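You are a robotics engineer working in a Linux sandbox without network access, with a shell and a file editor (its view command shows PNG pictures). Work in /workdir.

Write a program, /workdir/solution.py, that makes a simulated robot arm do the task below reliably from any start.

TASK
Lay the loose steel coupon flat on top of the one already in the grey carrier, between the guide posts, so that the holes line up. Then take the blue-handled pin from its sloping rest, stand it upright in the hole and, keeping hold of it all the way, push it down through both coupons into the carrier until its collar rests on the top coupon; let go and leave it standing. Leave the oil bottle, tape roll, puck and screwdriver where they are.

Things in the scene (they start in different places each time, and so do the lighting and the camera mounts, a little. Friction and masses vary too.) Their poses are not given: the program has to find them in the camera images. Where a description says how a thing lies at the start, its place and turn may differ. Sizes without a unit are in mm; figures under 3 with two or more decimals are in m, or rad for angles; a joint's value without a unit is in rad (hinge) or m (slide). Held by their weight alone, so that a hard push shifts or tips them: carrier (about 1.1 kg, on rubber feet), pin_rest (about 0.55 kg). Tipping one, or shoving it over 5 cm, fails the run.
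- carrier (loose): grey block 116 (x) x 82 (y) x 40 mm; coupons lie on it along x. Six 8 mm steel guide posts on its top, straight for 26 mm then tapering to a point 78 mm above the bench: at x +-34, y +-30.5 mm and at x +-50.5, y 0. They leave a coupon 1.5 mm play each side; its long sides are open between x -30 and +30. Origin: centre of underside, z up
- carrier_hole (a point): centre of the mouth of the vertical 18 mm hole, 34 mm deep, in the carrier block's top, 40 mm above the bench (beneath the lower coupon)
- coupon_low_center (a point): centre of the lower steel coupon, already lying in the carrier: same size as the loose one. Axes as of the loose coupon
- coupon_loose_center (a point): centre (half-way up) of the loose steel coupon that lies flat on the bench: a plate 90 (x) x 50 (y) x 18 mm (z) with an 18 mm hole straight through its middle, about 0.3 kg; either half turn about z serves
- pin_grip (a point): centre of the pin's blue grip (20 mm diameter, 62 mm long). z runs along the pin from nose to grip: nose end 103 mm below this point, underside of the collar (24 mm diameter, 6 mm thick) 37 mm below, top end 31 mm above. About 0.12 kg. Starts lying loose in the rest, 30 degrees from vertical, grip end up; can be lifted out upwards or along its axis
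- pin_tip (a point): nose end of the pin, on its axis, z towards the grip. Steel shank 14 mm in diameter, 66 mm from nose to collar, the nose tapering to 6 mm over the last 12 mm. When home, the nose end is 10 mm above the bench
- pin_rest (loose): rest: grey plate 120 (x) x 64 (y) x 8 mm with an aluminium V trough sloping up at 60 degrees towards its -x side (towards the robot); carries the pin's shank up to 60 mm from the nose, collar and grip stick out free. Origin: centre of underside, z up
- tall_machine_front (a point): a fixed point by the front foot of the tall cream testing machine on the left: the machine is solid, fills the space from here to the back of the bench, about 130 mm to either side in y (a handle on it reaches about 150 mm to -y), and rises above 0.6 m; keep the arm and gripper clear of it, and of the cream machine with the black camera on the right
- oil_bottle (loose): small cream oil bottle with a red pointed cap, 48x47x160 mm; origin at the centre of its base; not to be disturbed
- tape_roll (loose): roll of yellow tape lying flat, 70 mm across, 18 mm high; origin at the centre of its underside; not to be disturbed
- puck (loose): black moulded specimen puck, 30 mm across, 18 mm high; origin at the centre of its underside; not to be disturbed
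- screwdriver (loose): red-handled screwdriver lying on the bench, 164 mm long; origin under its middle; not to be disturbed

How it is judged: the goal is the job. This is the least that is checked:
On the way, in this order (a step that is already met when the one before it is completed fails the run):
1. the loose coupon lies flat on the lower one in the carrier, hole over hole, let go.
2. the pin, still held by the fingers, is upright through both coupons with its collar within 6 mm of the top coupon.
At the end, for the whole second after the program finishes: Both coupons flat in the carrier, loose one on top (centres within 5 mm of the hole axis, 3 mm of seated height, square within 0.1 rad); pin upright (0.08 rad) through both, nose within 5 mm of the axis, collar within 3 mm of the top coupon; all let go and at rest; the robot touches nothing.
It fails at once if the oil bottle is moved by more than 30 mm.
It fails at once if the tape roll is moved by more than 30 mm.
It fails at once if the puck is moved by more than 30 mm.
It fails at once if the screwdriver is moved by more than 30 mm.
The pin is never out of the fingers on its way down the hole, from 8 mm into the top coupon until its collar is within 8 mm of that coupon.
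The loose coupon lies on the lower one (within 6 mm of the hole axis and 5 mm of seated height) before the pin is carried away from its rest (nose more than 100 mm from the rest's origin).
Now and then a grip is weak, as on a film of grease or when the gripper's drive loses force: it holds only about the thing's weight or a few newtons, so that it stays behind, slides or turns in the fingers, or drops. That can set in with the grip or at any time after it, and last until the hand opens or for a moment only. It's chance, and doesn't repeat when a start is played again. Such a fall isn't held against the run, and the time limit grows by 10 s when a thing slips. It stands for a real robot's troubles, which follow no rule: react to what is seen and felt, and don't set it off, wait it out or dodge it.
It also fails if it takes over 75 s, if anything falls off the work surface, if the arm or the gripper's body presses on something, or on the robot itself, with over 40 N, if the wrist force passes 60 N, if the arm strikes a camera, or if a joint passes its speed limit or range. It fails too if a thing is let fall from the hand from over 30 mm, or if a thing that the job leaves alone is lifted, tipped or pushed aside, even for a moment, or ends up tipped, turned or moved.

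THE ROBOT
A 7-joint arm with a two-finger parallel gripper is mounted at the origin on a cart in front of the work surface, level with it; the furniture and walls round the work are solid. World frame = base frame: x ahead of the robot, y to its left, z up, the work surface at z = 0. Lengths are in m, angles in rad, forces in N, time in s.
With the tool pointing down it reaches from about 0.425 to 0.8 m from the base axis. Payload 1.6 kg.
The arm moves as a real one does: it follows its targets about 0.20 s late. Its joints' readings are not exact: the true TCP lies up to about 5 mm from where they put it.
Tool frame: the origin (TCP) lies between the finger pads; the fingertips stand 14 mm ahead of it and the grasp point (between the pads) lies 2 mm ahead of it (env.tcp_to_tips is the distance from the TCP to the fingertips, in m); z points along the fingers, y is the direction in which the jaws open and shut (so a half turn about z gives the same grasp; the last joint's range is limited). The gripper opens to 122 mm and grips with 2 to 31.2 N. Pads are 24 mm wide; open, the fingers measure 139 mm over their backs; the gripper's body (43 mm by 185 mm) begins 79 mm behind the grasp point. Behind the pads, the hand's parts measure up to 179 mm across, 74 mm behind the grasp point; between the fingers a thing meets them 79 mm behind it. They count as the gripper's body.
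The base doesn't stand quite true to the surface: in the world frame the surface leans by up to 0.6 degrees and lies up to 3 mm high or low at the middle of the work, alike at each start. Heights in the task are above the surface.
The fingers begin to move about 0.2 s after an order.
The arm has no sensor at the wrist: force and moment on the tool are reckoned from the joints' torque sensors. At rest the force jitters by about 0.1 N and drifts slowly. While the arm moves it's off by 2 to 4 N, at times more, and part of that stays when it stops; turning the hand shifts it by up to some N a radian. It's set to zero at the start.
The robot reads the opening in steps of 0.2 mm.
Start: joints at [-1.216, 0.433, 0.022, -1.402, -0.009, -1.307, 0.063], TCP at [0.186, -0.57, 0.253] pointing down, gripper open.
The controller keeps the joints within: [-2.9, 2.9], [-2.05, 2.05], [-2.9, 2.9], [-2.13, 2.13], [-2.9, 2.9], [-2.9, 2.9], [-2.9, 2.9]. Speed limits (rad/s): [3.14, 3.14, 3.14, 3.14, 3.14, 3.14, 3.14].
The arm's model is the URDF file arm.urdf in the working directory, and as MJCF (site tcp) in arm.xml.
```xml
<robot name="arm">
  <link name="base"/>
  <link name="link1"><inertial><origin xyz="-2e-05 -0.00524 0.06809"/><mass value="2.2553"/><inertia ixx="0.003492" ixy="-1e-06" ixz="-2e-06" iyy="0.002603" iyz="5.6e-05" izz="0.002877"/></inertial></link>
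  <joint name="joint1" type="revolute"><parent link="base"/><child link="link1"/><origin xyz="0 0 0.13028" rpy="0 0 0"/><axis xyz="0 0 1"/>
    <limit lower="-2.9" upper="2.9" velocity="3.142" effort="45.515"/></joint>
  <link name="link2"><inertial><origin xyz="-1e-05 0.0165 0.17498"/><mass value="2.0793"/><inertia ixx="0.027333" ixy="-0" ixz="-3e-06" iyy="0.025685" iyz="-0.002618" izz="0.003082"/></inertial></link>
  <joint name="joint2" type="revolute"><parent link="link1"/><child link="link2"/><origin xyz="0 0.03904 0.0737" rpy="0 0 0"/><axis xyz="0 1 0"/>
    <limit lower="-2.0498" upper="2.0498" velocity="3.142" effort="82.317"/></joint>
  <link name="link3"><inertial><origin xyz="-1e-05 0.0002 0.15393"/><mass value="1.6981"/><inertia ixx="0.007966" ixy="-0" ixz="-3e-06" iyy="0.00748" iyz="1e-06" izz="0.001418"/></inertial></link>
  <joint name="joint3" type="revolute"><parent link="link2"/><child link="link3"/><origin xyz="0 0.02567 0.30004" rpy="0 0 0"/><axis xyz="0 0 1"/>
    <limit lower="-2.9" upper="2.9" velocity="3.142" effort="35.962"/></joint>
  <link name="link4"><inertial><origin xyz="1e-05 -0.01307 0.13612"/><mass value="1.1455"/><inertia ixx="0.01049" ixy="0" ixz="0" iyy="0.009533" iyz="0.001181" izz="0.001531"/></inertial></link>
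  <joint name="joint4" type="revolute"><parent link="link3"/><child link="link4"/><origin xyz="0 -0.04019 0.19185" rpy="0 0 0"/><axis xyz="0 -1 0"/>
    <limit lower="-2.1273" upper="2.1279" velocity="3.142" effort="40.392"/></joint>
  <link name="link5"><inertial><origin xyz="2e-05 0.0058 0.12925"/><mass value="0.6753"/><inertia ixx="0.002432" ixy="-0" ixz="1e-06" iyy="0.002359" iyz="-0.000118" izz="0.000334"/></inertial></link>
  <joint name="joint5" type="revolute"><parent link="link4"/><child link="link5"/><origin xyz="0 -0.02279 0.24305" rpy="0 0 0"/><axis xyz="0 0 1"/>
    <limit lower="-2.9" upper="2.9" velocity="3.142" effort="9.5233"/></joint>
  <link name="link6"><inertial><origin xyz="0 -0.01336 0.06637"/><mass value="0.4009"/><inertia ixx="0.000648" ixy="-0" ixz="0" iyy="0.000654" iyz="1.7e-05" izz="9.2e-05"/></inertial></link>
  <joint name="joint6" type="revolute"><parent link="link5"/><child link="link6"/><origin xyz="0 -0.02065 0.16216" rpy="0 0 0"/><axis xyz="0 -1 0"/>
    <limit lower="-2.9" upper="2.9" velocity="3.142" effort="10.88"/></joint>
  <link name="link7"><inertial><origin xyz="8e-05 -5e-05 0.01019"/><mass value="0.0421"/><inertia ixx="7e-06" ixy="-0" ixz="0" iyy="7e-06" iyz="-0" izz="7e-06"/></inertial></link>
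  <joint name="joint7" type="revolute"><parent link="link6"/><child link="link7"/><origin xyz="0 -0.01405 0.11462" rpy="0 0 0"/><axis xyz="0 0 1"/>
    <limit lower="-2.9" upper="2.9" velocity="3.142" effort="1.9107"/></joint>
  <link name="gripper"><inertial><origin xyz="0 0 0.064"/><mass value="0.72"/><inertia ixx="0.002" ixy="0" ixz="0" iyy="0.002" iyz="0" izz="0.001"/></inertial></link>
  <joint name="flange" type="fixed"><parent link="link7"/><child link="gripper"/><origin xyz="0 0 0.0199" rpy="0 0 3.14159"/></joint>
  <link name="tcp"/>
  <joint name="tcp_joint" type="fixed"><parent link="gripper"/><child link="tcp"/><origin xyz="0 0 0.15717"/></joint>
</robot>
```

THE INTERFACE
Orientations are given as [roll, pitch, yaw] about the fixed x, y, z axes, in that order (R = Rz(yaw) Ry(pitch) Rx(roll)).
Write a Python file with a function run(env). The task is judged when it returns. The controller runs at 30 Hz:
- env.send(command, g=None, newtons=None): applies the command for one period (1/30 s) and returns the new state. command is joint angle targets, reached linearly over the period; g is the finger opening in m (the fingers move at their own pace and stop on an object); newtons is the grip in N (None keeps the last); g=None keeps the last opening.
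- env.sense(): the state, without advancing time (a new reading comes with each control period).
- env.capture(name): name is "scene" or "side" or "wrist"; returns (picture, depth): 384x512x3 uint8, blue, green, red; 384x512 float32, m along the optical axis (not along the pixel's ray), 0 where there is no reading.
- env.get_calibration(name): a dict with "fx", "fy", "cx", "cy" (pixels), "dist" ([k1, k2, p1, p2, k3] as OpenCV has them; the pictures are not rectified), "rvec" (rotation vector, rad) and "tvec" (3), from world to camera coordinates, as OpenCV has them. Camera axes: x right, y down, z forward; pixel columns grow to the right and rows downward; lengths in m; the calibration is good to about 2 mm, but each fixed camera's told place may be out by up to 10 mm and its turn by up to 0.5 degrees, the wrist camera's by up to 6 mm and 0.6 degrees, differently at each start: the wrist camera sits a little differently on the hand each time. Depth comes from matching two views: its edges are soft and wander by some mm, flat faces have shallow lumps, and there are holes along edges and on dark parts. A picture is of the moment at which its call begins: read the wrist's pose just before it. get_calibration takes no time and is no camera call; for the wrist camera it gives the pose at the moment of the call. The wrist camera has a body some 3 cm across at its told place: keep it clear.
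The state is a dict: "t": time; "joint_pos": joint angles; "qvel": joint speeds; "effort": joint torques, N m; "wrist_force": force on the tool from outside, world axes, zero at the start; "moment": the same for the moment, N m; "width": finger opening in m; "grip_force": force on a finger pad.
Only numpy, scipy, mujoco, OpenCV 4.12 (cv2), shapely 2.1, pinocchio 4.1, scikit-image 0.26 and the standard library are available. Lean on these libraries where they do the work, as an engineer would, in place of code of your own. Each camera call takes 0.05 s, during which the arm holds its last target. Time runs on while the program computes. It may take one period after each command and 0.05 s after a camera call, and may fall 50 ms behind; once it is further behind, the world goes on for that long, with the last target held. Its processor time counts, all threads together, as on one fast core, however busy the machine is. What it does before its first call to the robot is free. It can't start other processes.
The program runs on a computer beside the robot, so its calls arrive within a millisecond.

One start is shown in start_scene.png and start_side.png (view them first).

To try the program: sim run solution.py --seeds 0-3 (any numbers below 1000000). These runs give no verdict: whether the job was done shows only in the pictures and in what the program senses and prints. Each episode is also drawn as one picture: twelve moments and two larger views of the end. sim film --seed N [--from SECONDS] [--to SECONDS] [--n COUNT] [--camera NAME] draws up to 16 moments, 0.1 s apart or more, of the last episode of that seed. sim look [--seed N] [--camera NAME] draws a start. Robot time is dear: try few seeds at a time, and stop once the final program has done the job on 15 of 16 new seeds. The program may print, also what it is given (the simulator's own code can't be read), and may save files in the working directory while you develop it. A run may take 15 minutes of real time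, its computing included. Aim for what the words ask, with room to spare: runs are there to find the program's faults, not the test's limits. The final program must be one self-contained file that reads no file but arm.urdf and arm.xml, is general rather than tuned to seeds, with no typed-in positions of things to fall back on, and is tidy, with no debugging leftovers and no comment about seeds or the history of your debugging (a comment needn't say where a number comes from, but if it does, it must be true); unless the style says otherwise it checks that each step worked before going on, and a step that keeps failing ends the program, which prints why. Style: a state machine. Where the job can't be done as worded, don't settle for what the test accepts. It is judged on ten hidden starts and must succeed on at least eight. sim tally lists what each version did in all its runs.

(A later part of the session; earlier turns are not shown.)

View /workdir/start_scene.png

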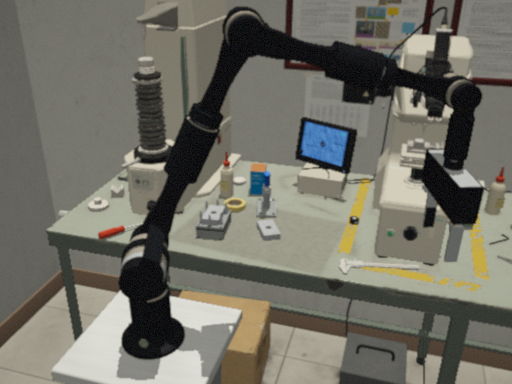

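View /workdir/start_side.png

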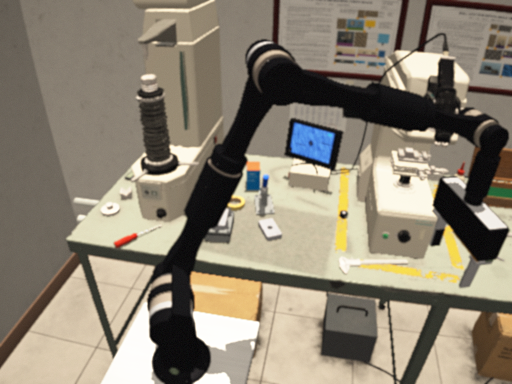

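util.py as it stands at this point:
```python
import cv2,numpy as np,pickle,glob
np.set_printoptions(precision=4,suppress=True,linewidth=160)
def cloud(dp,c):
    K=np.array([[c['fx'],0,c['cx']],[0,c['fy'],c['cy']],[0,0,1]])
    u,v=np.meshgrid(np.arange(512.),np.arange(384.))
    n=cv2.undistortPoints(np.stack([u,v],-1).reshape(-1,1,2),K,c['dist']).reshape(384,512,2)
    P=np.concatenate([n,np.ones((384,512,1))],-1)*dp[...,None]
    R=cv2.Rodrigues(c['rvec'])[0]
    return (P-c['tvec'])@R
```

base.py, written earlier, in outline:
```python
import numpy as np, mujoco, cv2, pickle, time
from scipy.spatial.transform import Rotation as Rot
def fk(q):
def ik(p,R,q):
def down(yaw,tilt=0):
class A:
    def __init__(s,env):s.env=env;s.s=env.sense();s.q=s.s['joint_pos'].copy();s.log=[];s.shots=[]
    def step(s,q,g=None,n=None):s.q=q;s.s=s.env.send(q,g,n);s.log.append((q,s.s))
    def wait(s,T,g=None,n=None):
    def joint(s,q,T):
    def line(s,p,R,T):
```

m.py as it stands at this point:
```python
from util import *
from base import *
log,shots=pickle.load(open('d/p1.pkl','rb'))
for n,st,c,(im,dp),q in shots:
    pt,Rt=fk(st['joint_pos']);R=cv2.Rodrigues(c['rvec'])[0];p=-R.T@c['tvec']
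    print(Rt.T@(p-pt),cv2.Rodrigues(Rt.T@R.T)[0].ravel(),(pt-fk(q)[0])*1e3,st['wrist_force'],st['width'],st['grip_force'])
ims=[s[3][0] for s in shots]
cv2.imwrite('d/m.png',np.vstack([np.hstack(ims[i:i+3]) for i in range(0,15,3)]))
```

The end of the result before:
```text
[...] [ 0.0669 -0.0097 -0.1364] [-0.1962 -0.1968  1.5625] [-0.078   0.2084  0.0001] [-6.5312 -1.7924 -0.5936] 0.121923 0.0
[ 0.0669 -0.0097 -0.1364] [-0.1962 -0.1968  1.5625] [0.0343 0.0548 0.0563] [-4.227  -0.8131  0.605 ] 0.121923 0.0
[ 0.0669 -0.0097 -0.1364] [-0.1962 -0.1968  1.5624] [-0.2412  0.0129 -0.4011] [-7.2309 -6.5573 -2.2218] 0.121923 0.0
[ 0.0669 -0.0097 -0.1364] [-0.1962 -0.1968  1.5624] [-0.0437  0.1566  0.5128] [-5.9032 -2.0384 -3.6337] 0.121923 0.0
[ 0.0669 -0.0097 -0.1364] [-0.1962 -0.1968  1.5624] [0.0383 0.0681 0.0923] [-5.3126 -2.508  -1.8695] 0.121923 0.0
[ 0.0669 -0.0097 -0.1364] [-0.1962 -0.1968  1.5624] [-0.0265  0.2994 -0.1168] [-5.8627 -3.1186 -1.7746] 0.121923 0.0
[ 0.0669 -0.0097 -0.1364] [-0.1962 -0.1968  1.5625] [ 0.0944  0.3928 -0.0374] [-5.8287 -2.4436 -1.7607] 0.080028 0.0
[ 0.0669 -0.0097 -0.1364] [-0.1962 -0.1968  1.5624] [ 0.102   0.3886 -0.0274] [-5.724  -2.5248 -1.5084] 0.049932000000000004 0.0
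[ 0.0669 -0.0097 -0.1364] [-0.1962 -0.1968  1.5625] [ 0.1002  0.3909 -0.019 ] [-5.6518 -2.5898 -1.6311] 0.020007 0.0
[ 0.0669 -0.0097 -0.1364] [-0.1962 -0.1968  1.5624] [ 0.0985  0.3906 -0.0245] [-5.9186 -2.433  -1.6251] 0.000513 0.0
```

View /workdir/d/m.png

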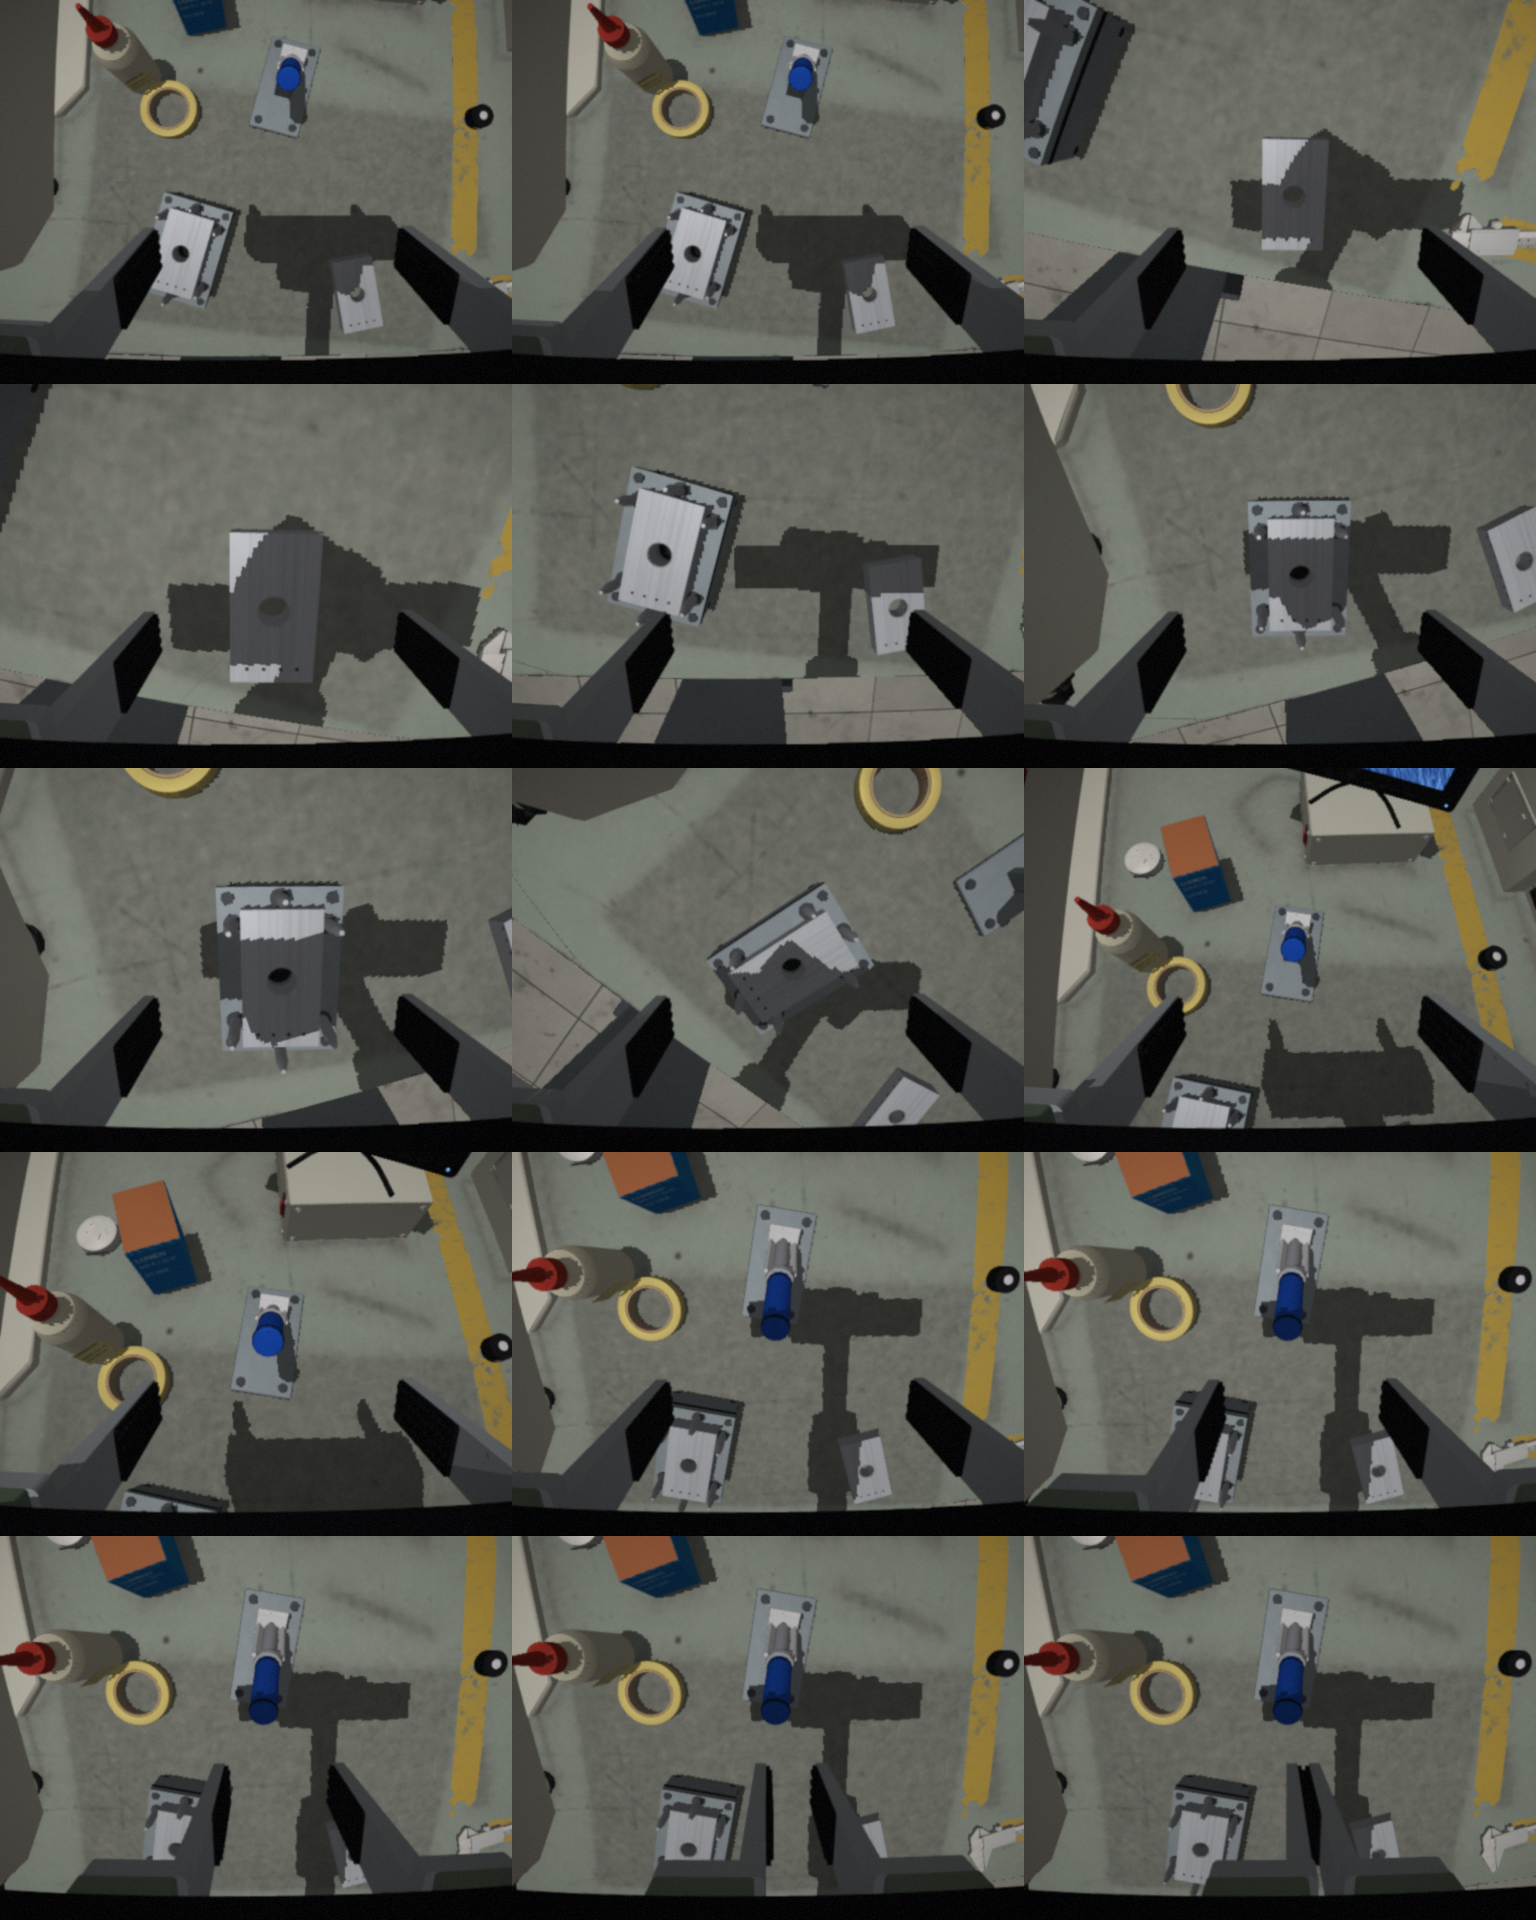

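```bash
cd /workdir; cat > m.py <<'E'
from util import *
from base import *
log,shots=pickle.load(open('d/p1.pkl','rb'))
rows=[]
for k,(u,v),lo,hi in ((0,(128,20),-.01,.13),(3,(148,100),-.005,.025),(6,(148,80),.03,.08),(10,(148,20),0,.15)):
    n,st,c,(im,dp),q=shots[k]
    P=cloud(dp,c);V=cv2.applyColorMap(np.clip((P[...,2]-lo)/(hi-lo)*255,0,255).astype('u1'),cv2.COLORMAP_TURBO);V[dp==0]=0
    im=(255*(im/255.)**.6).astype('u1')
    if k==0: rows.append(cv2.resize(np.hstack([im,V]),(1536,576),interpolation=0));continue
    rows.append(cv2.resize(np.hstack([im[v:v+220,u:u+256],V[v:v+220,u:u+256]]),None,fx=3,fy=3,interpolation=0))
cv2.imwrite('d/m.png',np.vstack(rows[:2]));cv2.imwrite('d/m2.png',np.vstack(rows[2:]))
for k,(n,st,c,(im,dp),q) in enumerate(shots[:11]):
    P=cloud(dp,c)[dp>0];P=P[(abs(P[:,2])<.01)&(P[:,0]>.35)]
    for it in range(4):
        A_=np.c_[P[:,0]-.5,P[:,1]+.1,np.ones(len(P))];x=np.linalg.lstsq(A_,P[:,2],rcond=None)[0];r=P[:,2]-A_@x;P=P[abs(r)<2.5*r.std()]
    print(k,np.degrees(x[:2]),x[2]*1e3,r.std()*1e3)
d=shots[0][3][1]-shots[1][3][1];ok=(shots[0][3][1]>0)&(shots[1][3][1]>0);print(np.percentile(abs(d[ok]),[50,90]))
for i in range(0,len(log),8):
    q,s=log[i];print('%.2f'%s['t'],s['wrist_force'].round(1),((fk(s['joint_pos'])[0]-fk(q)[0])*1e3).round(1),s['width'])
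E
python m.py
```

View /workdir/d/m.png

View /workdir/d/m2.png

```text
0 [-0.3943  0.5874] 1.9494916158250624 0.7759095355920955
1 [-0.3951  0.5875] 1.9523655511126226 0.7735310066564004
2 [-0.4907  0.5906] 3.150195304884293 0.6759571119578098
3 [-0.5139  0.6055] 3.2070863121800786 0.6199610006922694
4 [-0.3877  0.6533] 2.6646305535112185 0.6897575951052299
5 [-0.2162  0.6648] 2.128018762657219 0.6887851586456379
6 [-0.2217  0.6585] 2.1777177866695214 0.6480081552982673
7 [-0.6719  0.4898] 2.2883458694194387 0.6876435117488017
8 [-0.3569  0.5005] 1.2276729039221 0.7773343015227818
9 [-0.3557  0.4833] 1.3706368831159226 0.7238480794722408
10 [-0.3471  0.5922] 3.590897026003174 0.7500551108986915
[0.0008 0.002 ]
0.03 [ 0.2 -0.  -0.1] [ 0.  -0.1  0. ] 0.121923
0.30 [-1.5 -3.7  0.1] [ -2.  -29.4  -0.6] 0.121923
0.57 [-0.7 -0.7 -1.9] [ -2.7 -64.5  -3.5] 0.121923
0.83 [-2.7 -0.1  0.7] [  0.9 -42.3   0.5] 0.121923
1.10 [-1.4 -0.4 -0.7] [ 3.  -5.   3.2] 0.121923
1.37 [-2.7 -0.4  0.1] [-30.2 -15.5   2.3] 0.121923
1.63 [-3.9 -1.6 -0.4] [-62.6 -45.4   4.5] 0.121923
1.90 [-4.7 -2.7 -1.1] [-58.8 -73.5   4.4] 0.121923
2.17 [-5.3 -1.3 -1.6] [-26.4 -57.4   2.5] 0.121923
2.43 [-6.5 -2.2 -0.9] [ -6.1 -17.1   0.8] 0.121923
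2.70 [-6.5 -3.7 -2.5] [-10.2  -0.7   0.3] 0.121923
2.97 [-7.2 -2.  -1.9] [-32.9  -1.4   0.5] 0.121923
3.23 [-6.7 -3.  -1.3] [-9.7 -0.3  0. ] 0.121923
3.50 [-8.9 -1.8 -1.3] [-1.   0.1  0. ] 0.121923
3.77 [-8.8 -2.1 -2.2] [-0.1  0.1  0.1] 0.121923
4.13 [-8.3 -2.5 -1.7] [5.4 6.3 6.8] 0.121923
4.40 [-6.1 -1.9 -1.5] [24.3 25.9 30.2] 0.121923
4.67 [-6.5 -1.3 -1.5] [31.7 32.6 38.2] 0.121923
4.93 [-6.5 -1.8 -1.3] [18.6 16.3 21.6] 0.121923
5.20 [-8.  -4.6  0.6] [ 2.5 -0.1  3.4] 0.121923
5.47 [-7.1 -3.7  0.1] [2.1 2.6 0.6] 0.121923
5.78 [-6.3 -3.5 -0.6] [0.4 0.6 0.1] 0.121923
6.05 [-6.8 -2.9 -0.3] [0.3 0.1 6.1] 0.121923
6.32 [-7.2 -2.7  1.1] [ 0.3  0.1 17.3] 0.121923
6.58 [-7.3 -2.6  0.6] [ 0.2  0.1 18.1] 0.121923
6.85 [-7.2 -2.9 -0.6] [0.1 0.2 7.5] 0.121923
7.12 [-7.9 -3.1  0.4] [0.2 0.1 0.8] 0.121923
7.38 [-7.1 -3.5  0.2] [ 0.1 -0.1  0.2] 0.121923
7.70 [-6.6 -3.2 -0.1] [-0.3 -0.7 -0.5] 0.121923
7.97 [-6.7 -4.5 -1.1] [ -8.7 -17.7 -18.2] 0.121923
8.23 [-8.  -5.4 -0.8] [-16.  -33.  -34.7] 0.121923
8.50 [-6.5 -2.5 -1.3] [-13.3 -29.2 -30.6] 0.121923
8.77 [-6.3 -3.7 -1.7] [ -5.   -7.5 -12. ] 0.121923
9.03 [-8.  -4.4 -1.4] [-1.4 -1.  -2.3] 0.121923
9.30 [-7.6 -3.4 -0.7] [-0.6 -0.8 -0.4] 0.121923
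9.62 [-7.6 -3.8 -1.3] [-0.5 -2.3 -0.1] 0.121923
9.88 [-7.3 -4.5 -0.1] [ -3.9 -19.6   0. ] 0.121923
10.15 [-5.5 -2.9  0.1] [ -6.5 -30.9   0.9] 0.121923
10.42 [-6.  -2.8 -0.3] [ -4.3 -19.5   4.1] 0.121923
10.68 [-5.  -2.5 -0.2] [-1.2 -2.9  4.3] 0.121923
10.95 [-6.  -1.3  0. ] [-0.4  0.1  1.1] 0.121923
11.22 [-6.5 -1.6 -0.8] [-0.1  0.2  0. ] 0.121923
11.53 [-6.8 -1.5 -0.2] [0.2 0.3 2.5] 0.121923
11.80 [-4.8 -0.8  0.1] [ 3.8  0.6 12.6] 0.121923
12.07 [-4.9 -1.4 -0.2] [ 0.4  0.2 14.2] 0.121923
12.33 [-6.1 -0.2  1.5] [ 0.  -0.   7.7] 0.121923
12.60 [-4.5 -0.6  0.6] [ 0.  -0.   1.1] 0.121923
12.87 [-4.6 -0.6  0.6] [ 0.1 -0.   0.2] 0.121923
13.18 [-4.4 -0.8  0.8] [0. 0. 0.] 0.121923
13.45 [-6.2 -0.3  0.8] [-0.2  0.1 -5.1] 0.121923
13.72 [-5.  -1.8 -2.3] [ -4.8  -0.3 -19.2] 0.121923
13.98 [-7.  -3.2 -1.2] [ -3.5  -0.2 -20.2] 0.121923
14.25 [-6.9 -5.1 -1.3] [ -3.2  -0.2 -12.4] 0.121923
14.52 [-7.5 -6.8 -1.4] [-2.9 -0.2 -6.5] 0.121923
14.78 [-7.4 -6.1 -2.4] [-0.6 -0.  -1.5] 0.121923
15.10 [-7.5 -6.5 -1.8] [-0.6  0.6 -0.4] 0.121923
15.37 [-8.2 -5.9 -2.4] [-13.1  16.2  -9. ] 0.121923
15.63 [-7.  -3.8 -2.8] [-24.   31.5 -16.9] 0.121923
15.90 [-7.1 -2.3 -3.1] [-20.8  25.8 -13.8] 0.121923
16.17 [-5.5 -1.7 -3.9] [-6.5  0.7 -1.6] 0.121923
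16.43 [-6.9 -2.4 -3.1] [-0.1 -1.2  1.3] 0.121923
16.70 [-6.2 -1.9 -3.3] [0.  0.2 0.6] 0.121923
17.02 [-5.5 -3.3 -3.3] [-0.2  1.3  1.5] 0.121923
17.28 [-5.3 -2.6 -2.8] [-3.2  1.3 12.3] 0.121923
17.55 [-6.3 -2.4 -3. ] [-5.6  1.2 15.2] 0.121923
17.82 [-6.3 -1.  -1.7] [-4.   0.9  9.7] 0.121923
18.08 [-4.6 -1.4 -1. ] [-0.8  0.2  1.8] 0.121923
18.35 [-5.4 -2.6 -2.3] [0.  0.1 0.3] 0.121923
18.62 [-5.4 -2.7 -1.7] [0.  0.1 0.1] 0.121923
18.93 [-4.2 -2.9 -1.8] [-1.8  0.5 -2.8] 0.121923
19.20 [-6.7 -0.8 -3.5] [ -7.2   1.2 -11.8] 0.121923
19.47 [-6.1 -1.2 -2.3] [ -7.3  -0.  -14.6] 0.121923
19.73 [-6.3 -1.3 -1.3] [-4.2 -1.6 -9.6] 0.121923
20.00 [-6.7 -1.2 -1.1] [-2.  -2.3 -3.9] 0.121923
20.27 [-6.6 -2.2 -2. ] [-0.5 -0.6 -0.7] 0.121923
20.58 [-5.8 -3.  -1.6] [ 0.   0.4 -0.1] 0.121923
20.85 [-5.8 -3.1 -1.5] [ 0.1  0.4 -0. ] 0.109782
21.12 [-6.  -2.8 -1.8] [ 0.1  0.4 -0. ] 0.08037000000000001
21.38 [-6.  -2.8 -1.6] [ 0.1  0.4 -0. ] 0.080028
21.65 [-5.8 -2.6 -1.7] [ 0.1  0.4 -0. ] 0.080028
21.97 [-5.8 -2.6 -1.6] [ 0.1  0.4 -0. ] 0.080028
22.23 [-6.  -2.5 -1.6] [ 0.1  0.4 -0. ] 0.051471
22.50 [-5.7 -2.5 -1.6] [ 0.1  0.4 -0. ] 0.049932000000000004
22.77 [-5.8 -2.5 -1.6] [ 0.1  0.4 -0. ] 0.049932000000000004
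23.08 [-5.8 -2.5 -1.6] [ 0.1  0.4 -0. ] 0.049932000000000004
23.35 [-5.7 -2.4 -1.6] [ 0.1  0.4 -0. ] 0.037962
23.62 [-5.9 -2.5 -1.6] [ 0.1  0.4 -0. ] 0.020007
23.88 [-5.8 -2.5 -1.7] [ 0.1  0.4 -0. ] 0.020007
24.15 [-5.7 -2.6 -1.6] [ 0.1  0.4 -0. ] 0.020007
24.47 [-5.7 -2.7 -1.6] [ 0.1  0.4 -0. ] 0.020007
24.73 [-6.  -2.6 -1.5] [ 0.1  0.4 -0. ] 0.000513
25.00 [-6.  -2.5 -1.6] [ 0.1  0.4 -0. ] 0.000513
25.27 [-5.9 -2.6 -1.8] [ 0.1  0.4 -0. ] 0.000513
```

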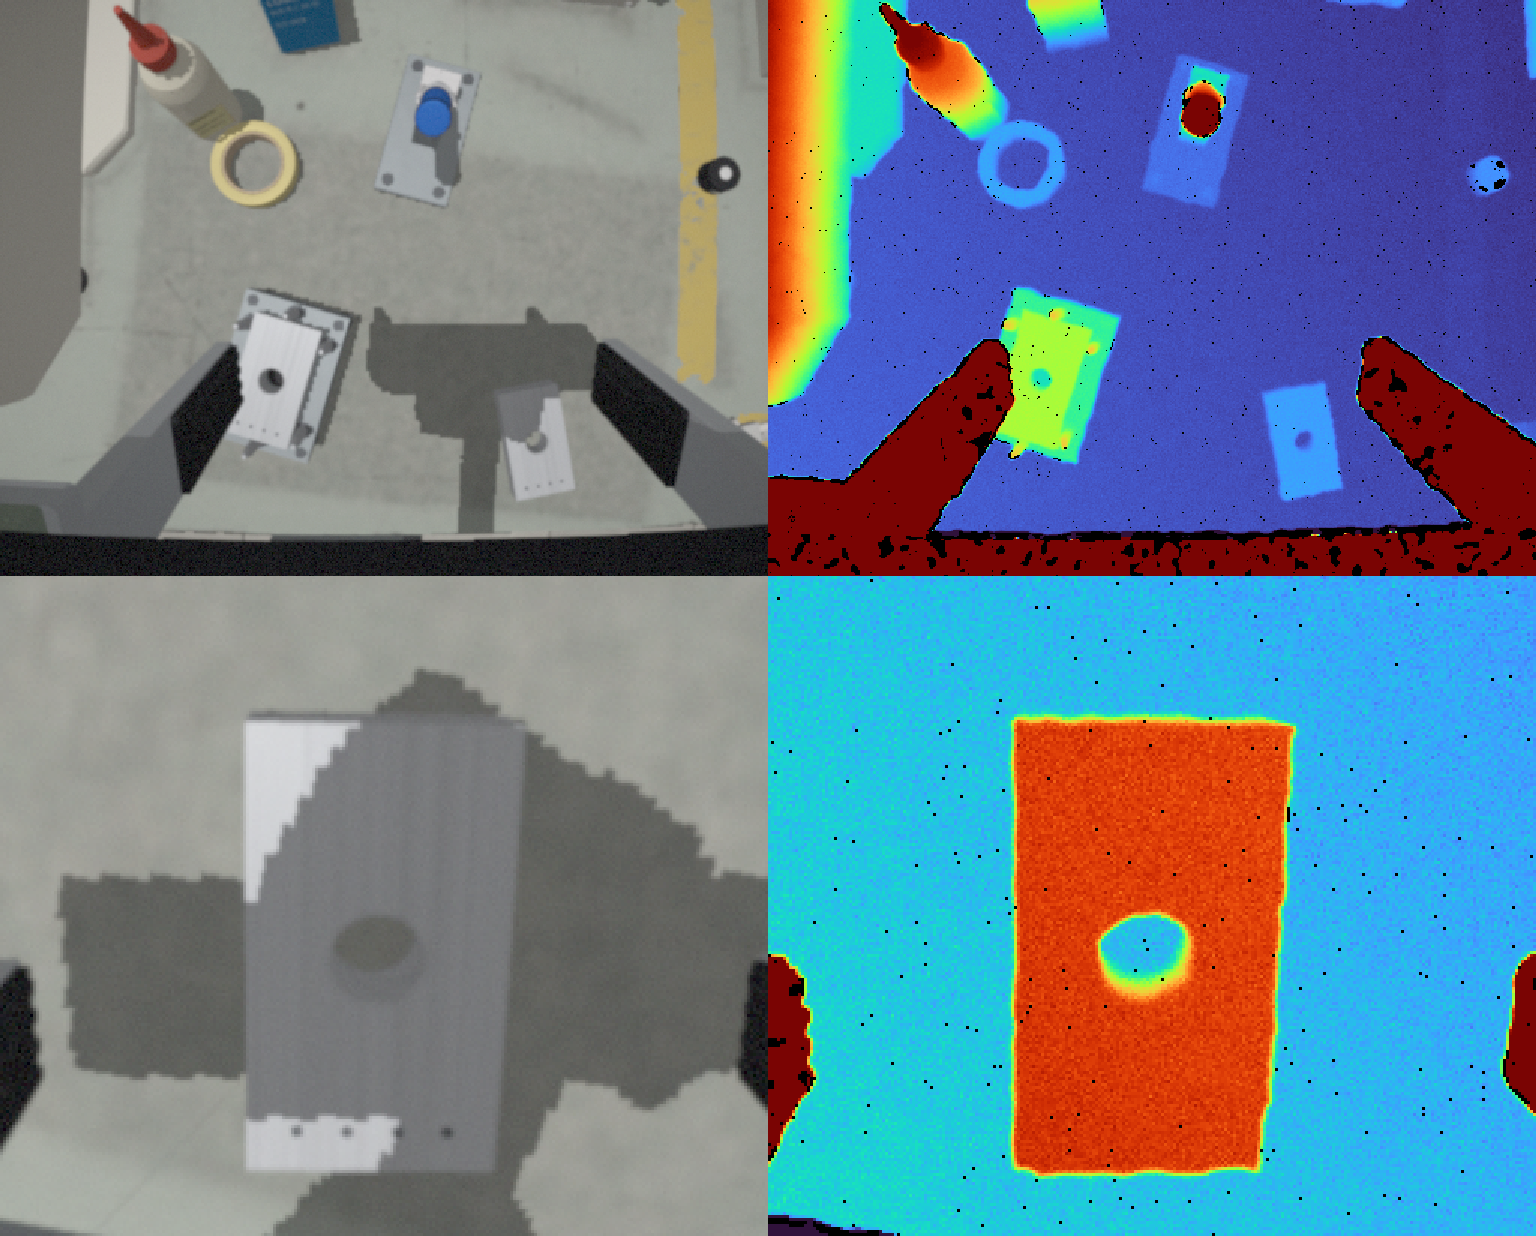

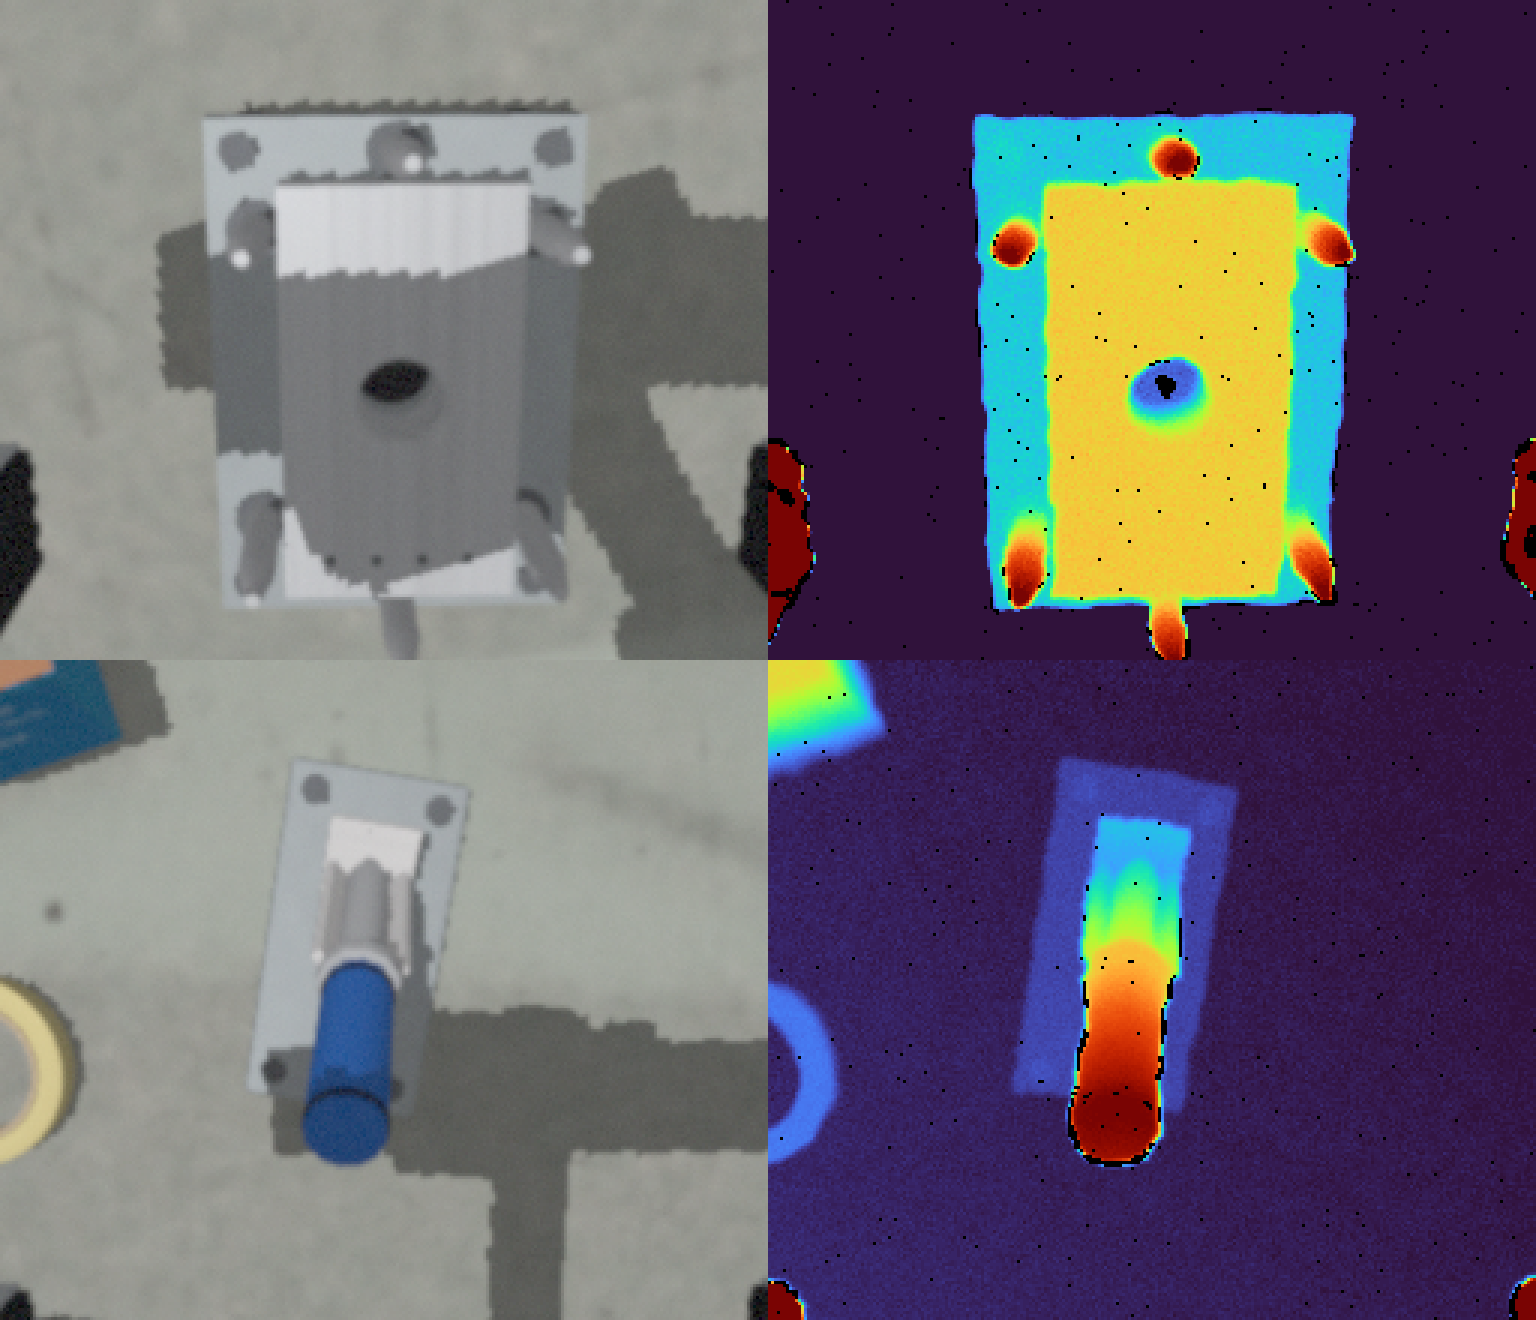

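```bash
cd /workdir; cat > m.py <<'E'
from util import *
from base import *
log,shots=pickle.load(open('d/p1.pkl','rb'))
rows=[]
for k in (0,11,12):
    n,st,c,(im,dp),q=shots[k]
    pt,Rt=fk(st['joint_pos']);P=(cloud(dp,c)-pt)@Rt
    dd=np.where(dp>0,dp,np.nan);rng=cv2.dilate(dp,np.ones((3,3)))-cv2.erode(dp,np.ones((3,3)))
    ok=(dp>0)&(P[...,2]<.03)&(rng<.008)
    Q=P[ok]*1e3;col=(255*(im[ok]/255.)**.4).astype('u1')
    def plot(a,b,ra,rb):
        I=np.full((int((rb[1]-rb[0])*4),int((ra[1]-ra[0])*4),3),255,'u1')
        for g in range(-100,101,10):
            cv2.line(I,(int((g-ra[0])*4),0),(int((g-ra[0])*4),999),(255,200,200) if g else (0,0,255));cv2.line(I,(0,int((g-rb[0])*4)),(999,int((g-rb[0])*4)),(255,200,200) if g else (0,0,255))
        i=((Q[:,b]-rb[0])*4).astype(int);j=((Q[:,a]-ra[0])*4).astype(int);m=(i>=0)&(j>=0)&(i<I.shape[0])&(j<I.shape[1]);I[i[m],j[m]]=col[m];return I
    rows.append(np.hstack([plot(1,2,(-100,100),(-90,30)),plot(0,2,(-30,30),(-90,30)),plot(1,0,(-80,80),(-60,60))]))
cv2.imwrite('d/m.png',np.vstack(rows))
n,st,c,(im,dp),q=shots[12]
V=cv2.applyColorMap(np.clip((dp-.1)/.1*255,0,255).astype('u1'),cv2.COLORMAP_TURBO);V[dp==0]=0
cv2.imwrite('d/m2.png',cv2.resize(np.hstack([(255*(im/255.)**.5).astype('u1')[200:,170:400],V[200:,170:400]]),None,fx=4,fy=4,interpolation=0))
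E
python m.py
```

View /workdir/d/m.png

View /workdir/d/m2.png

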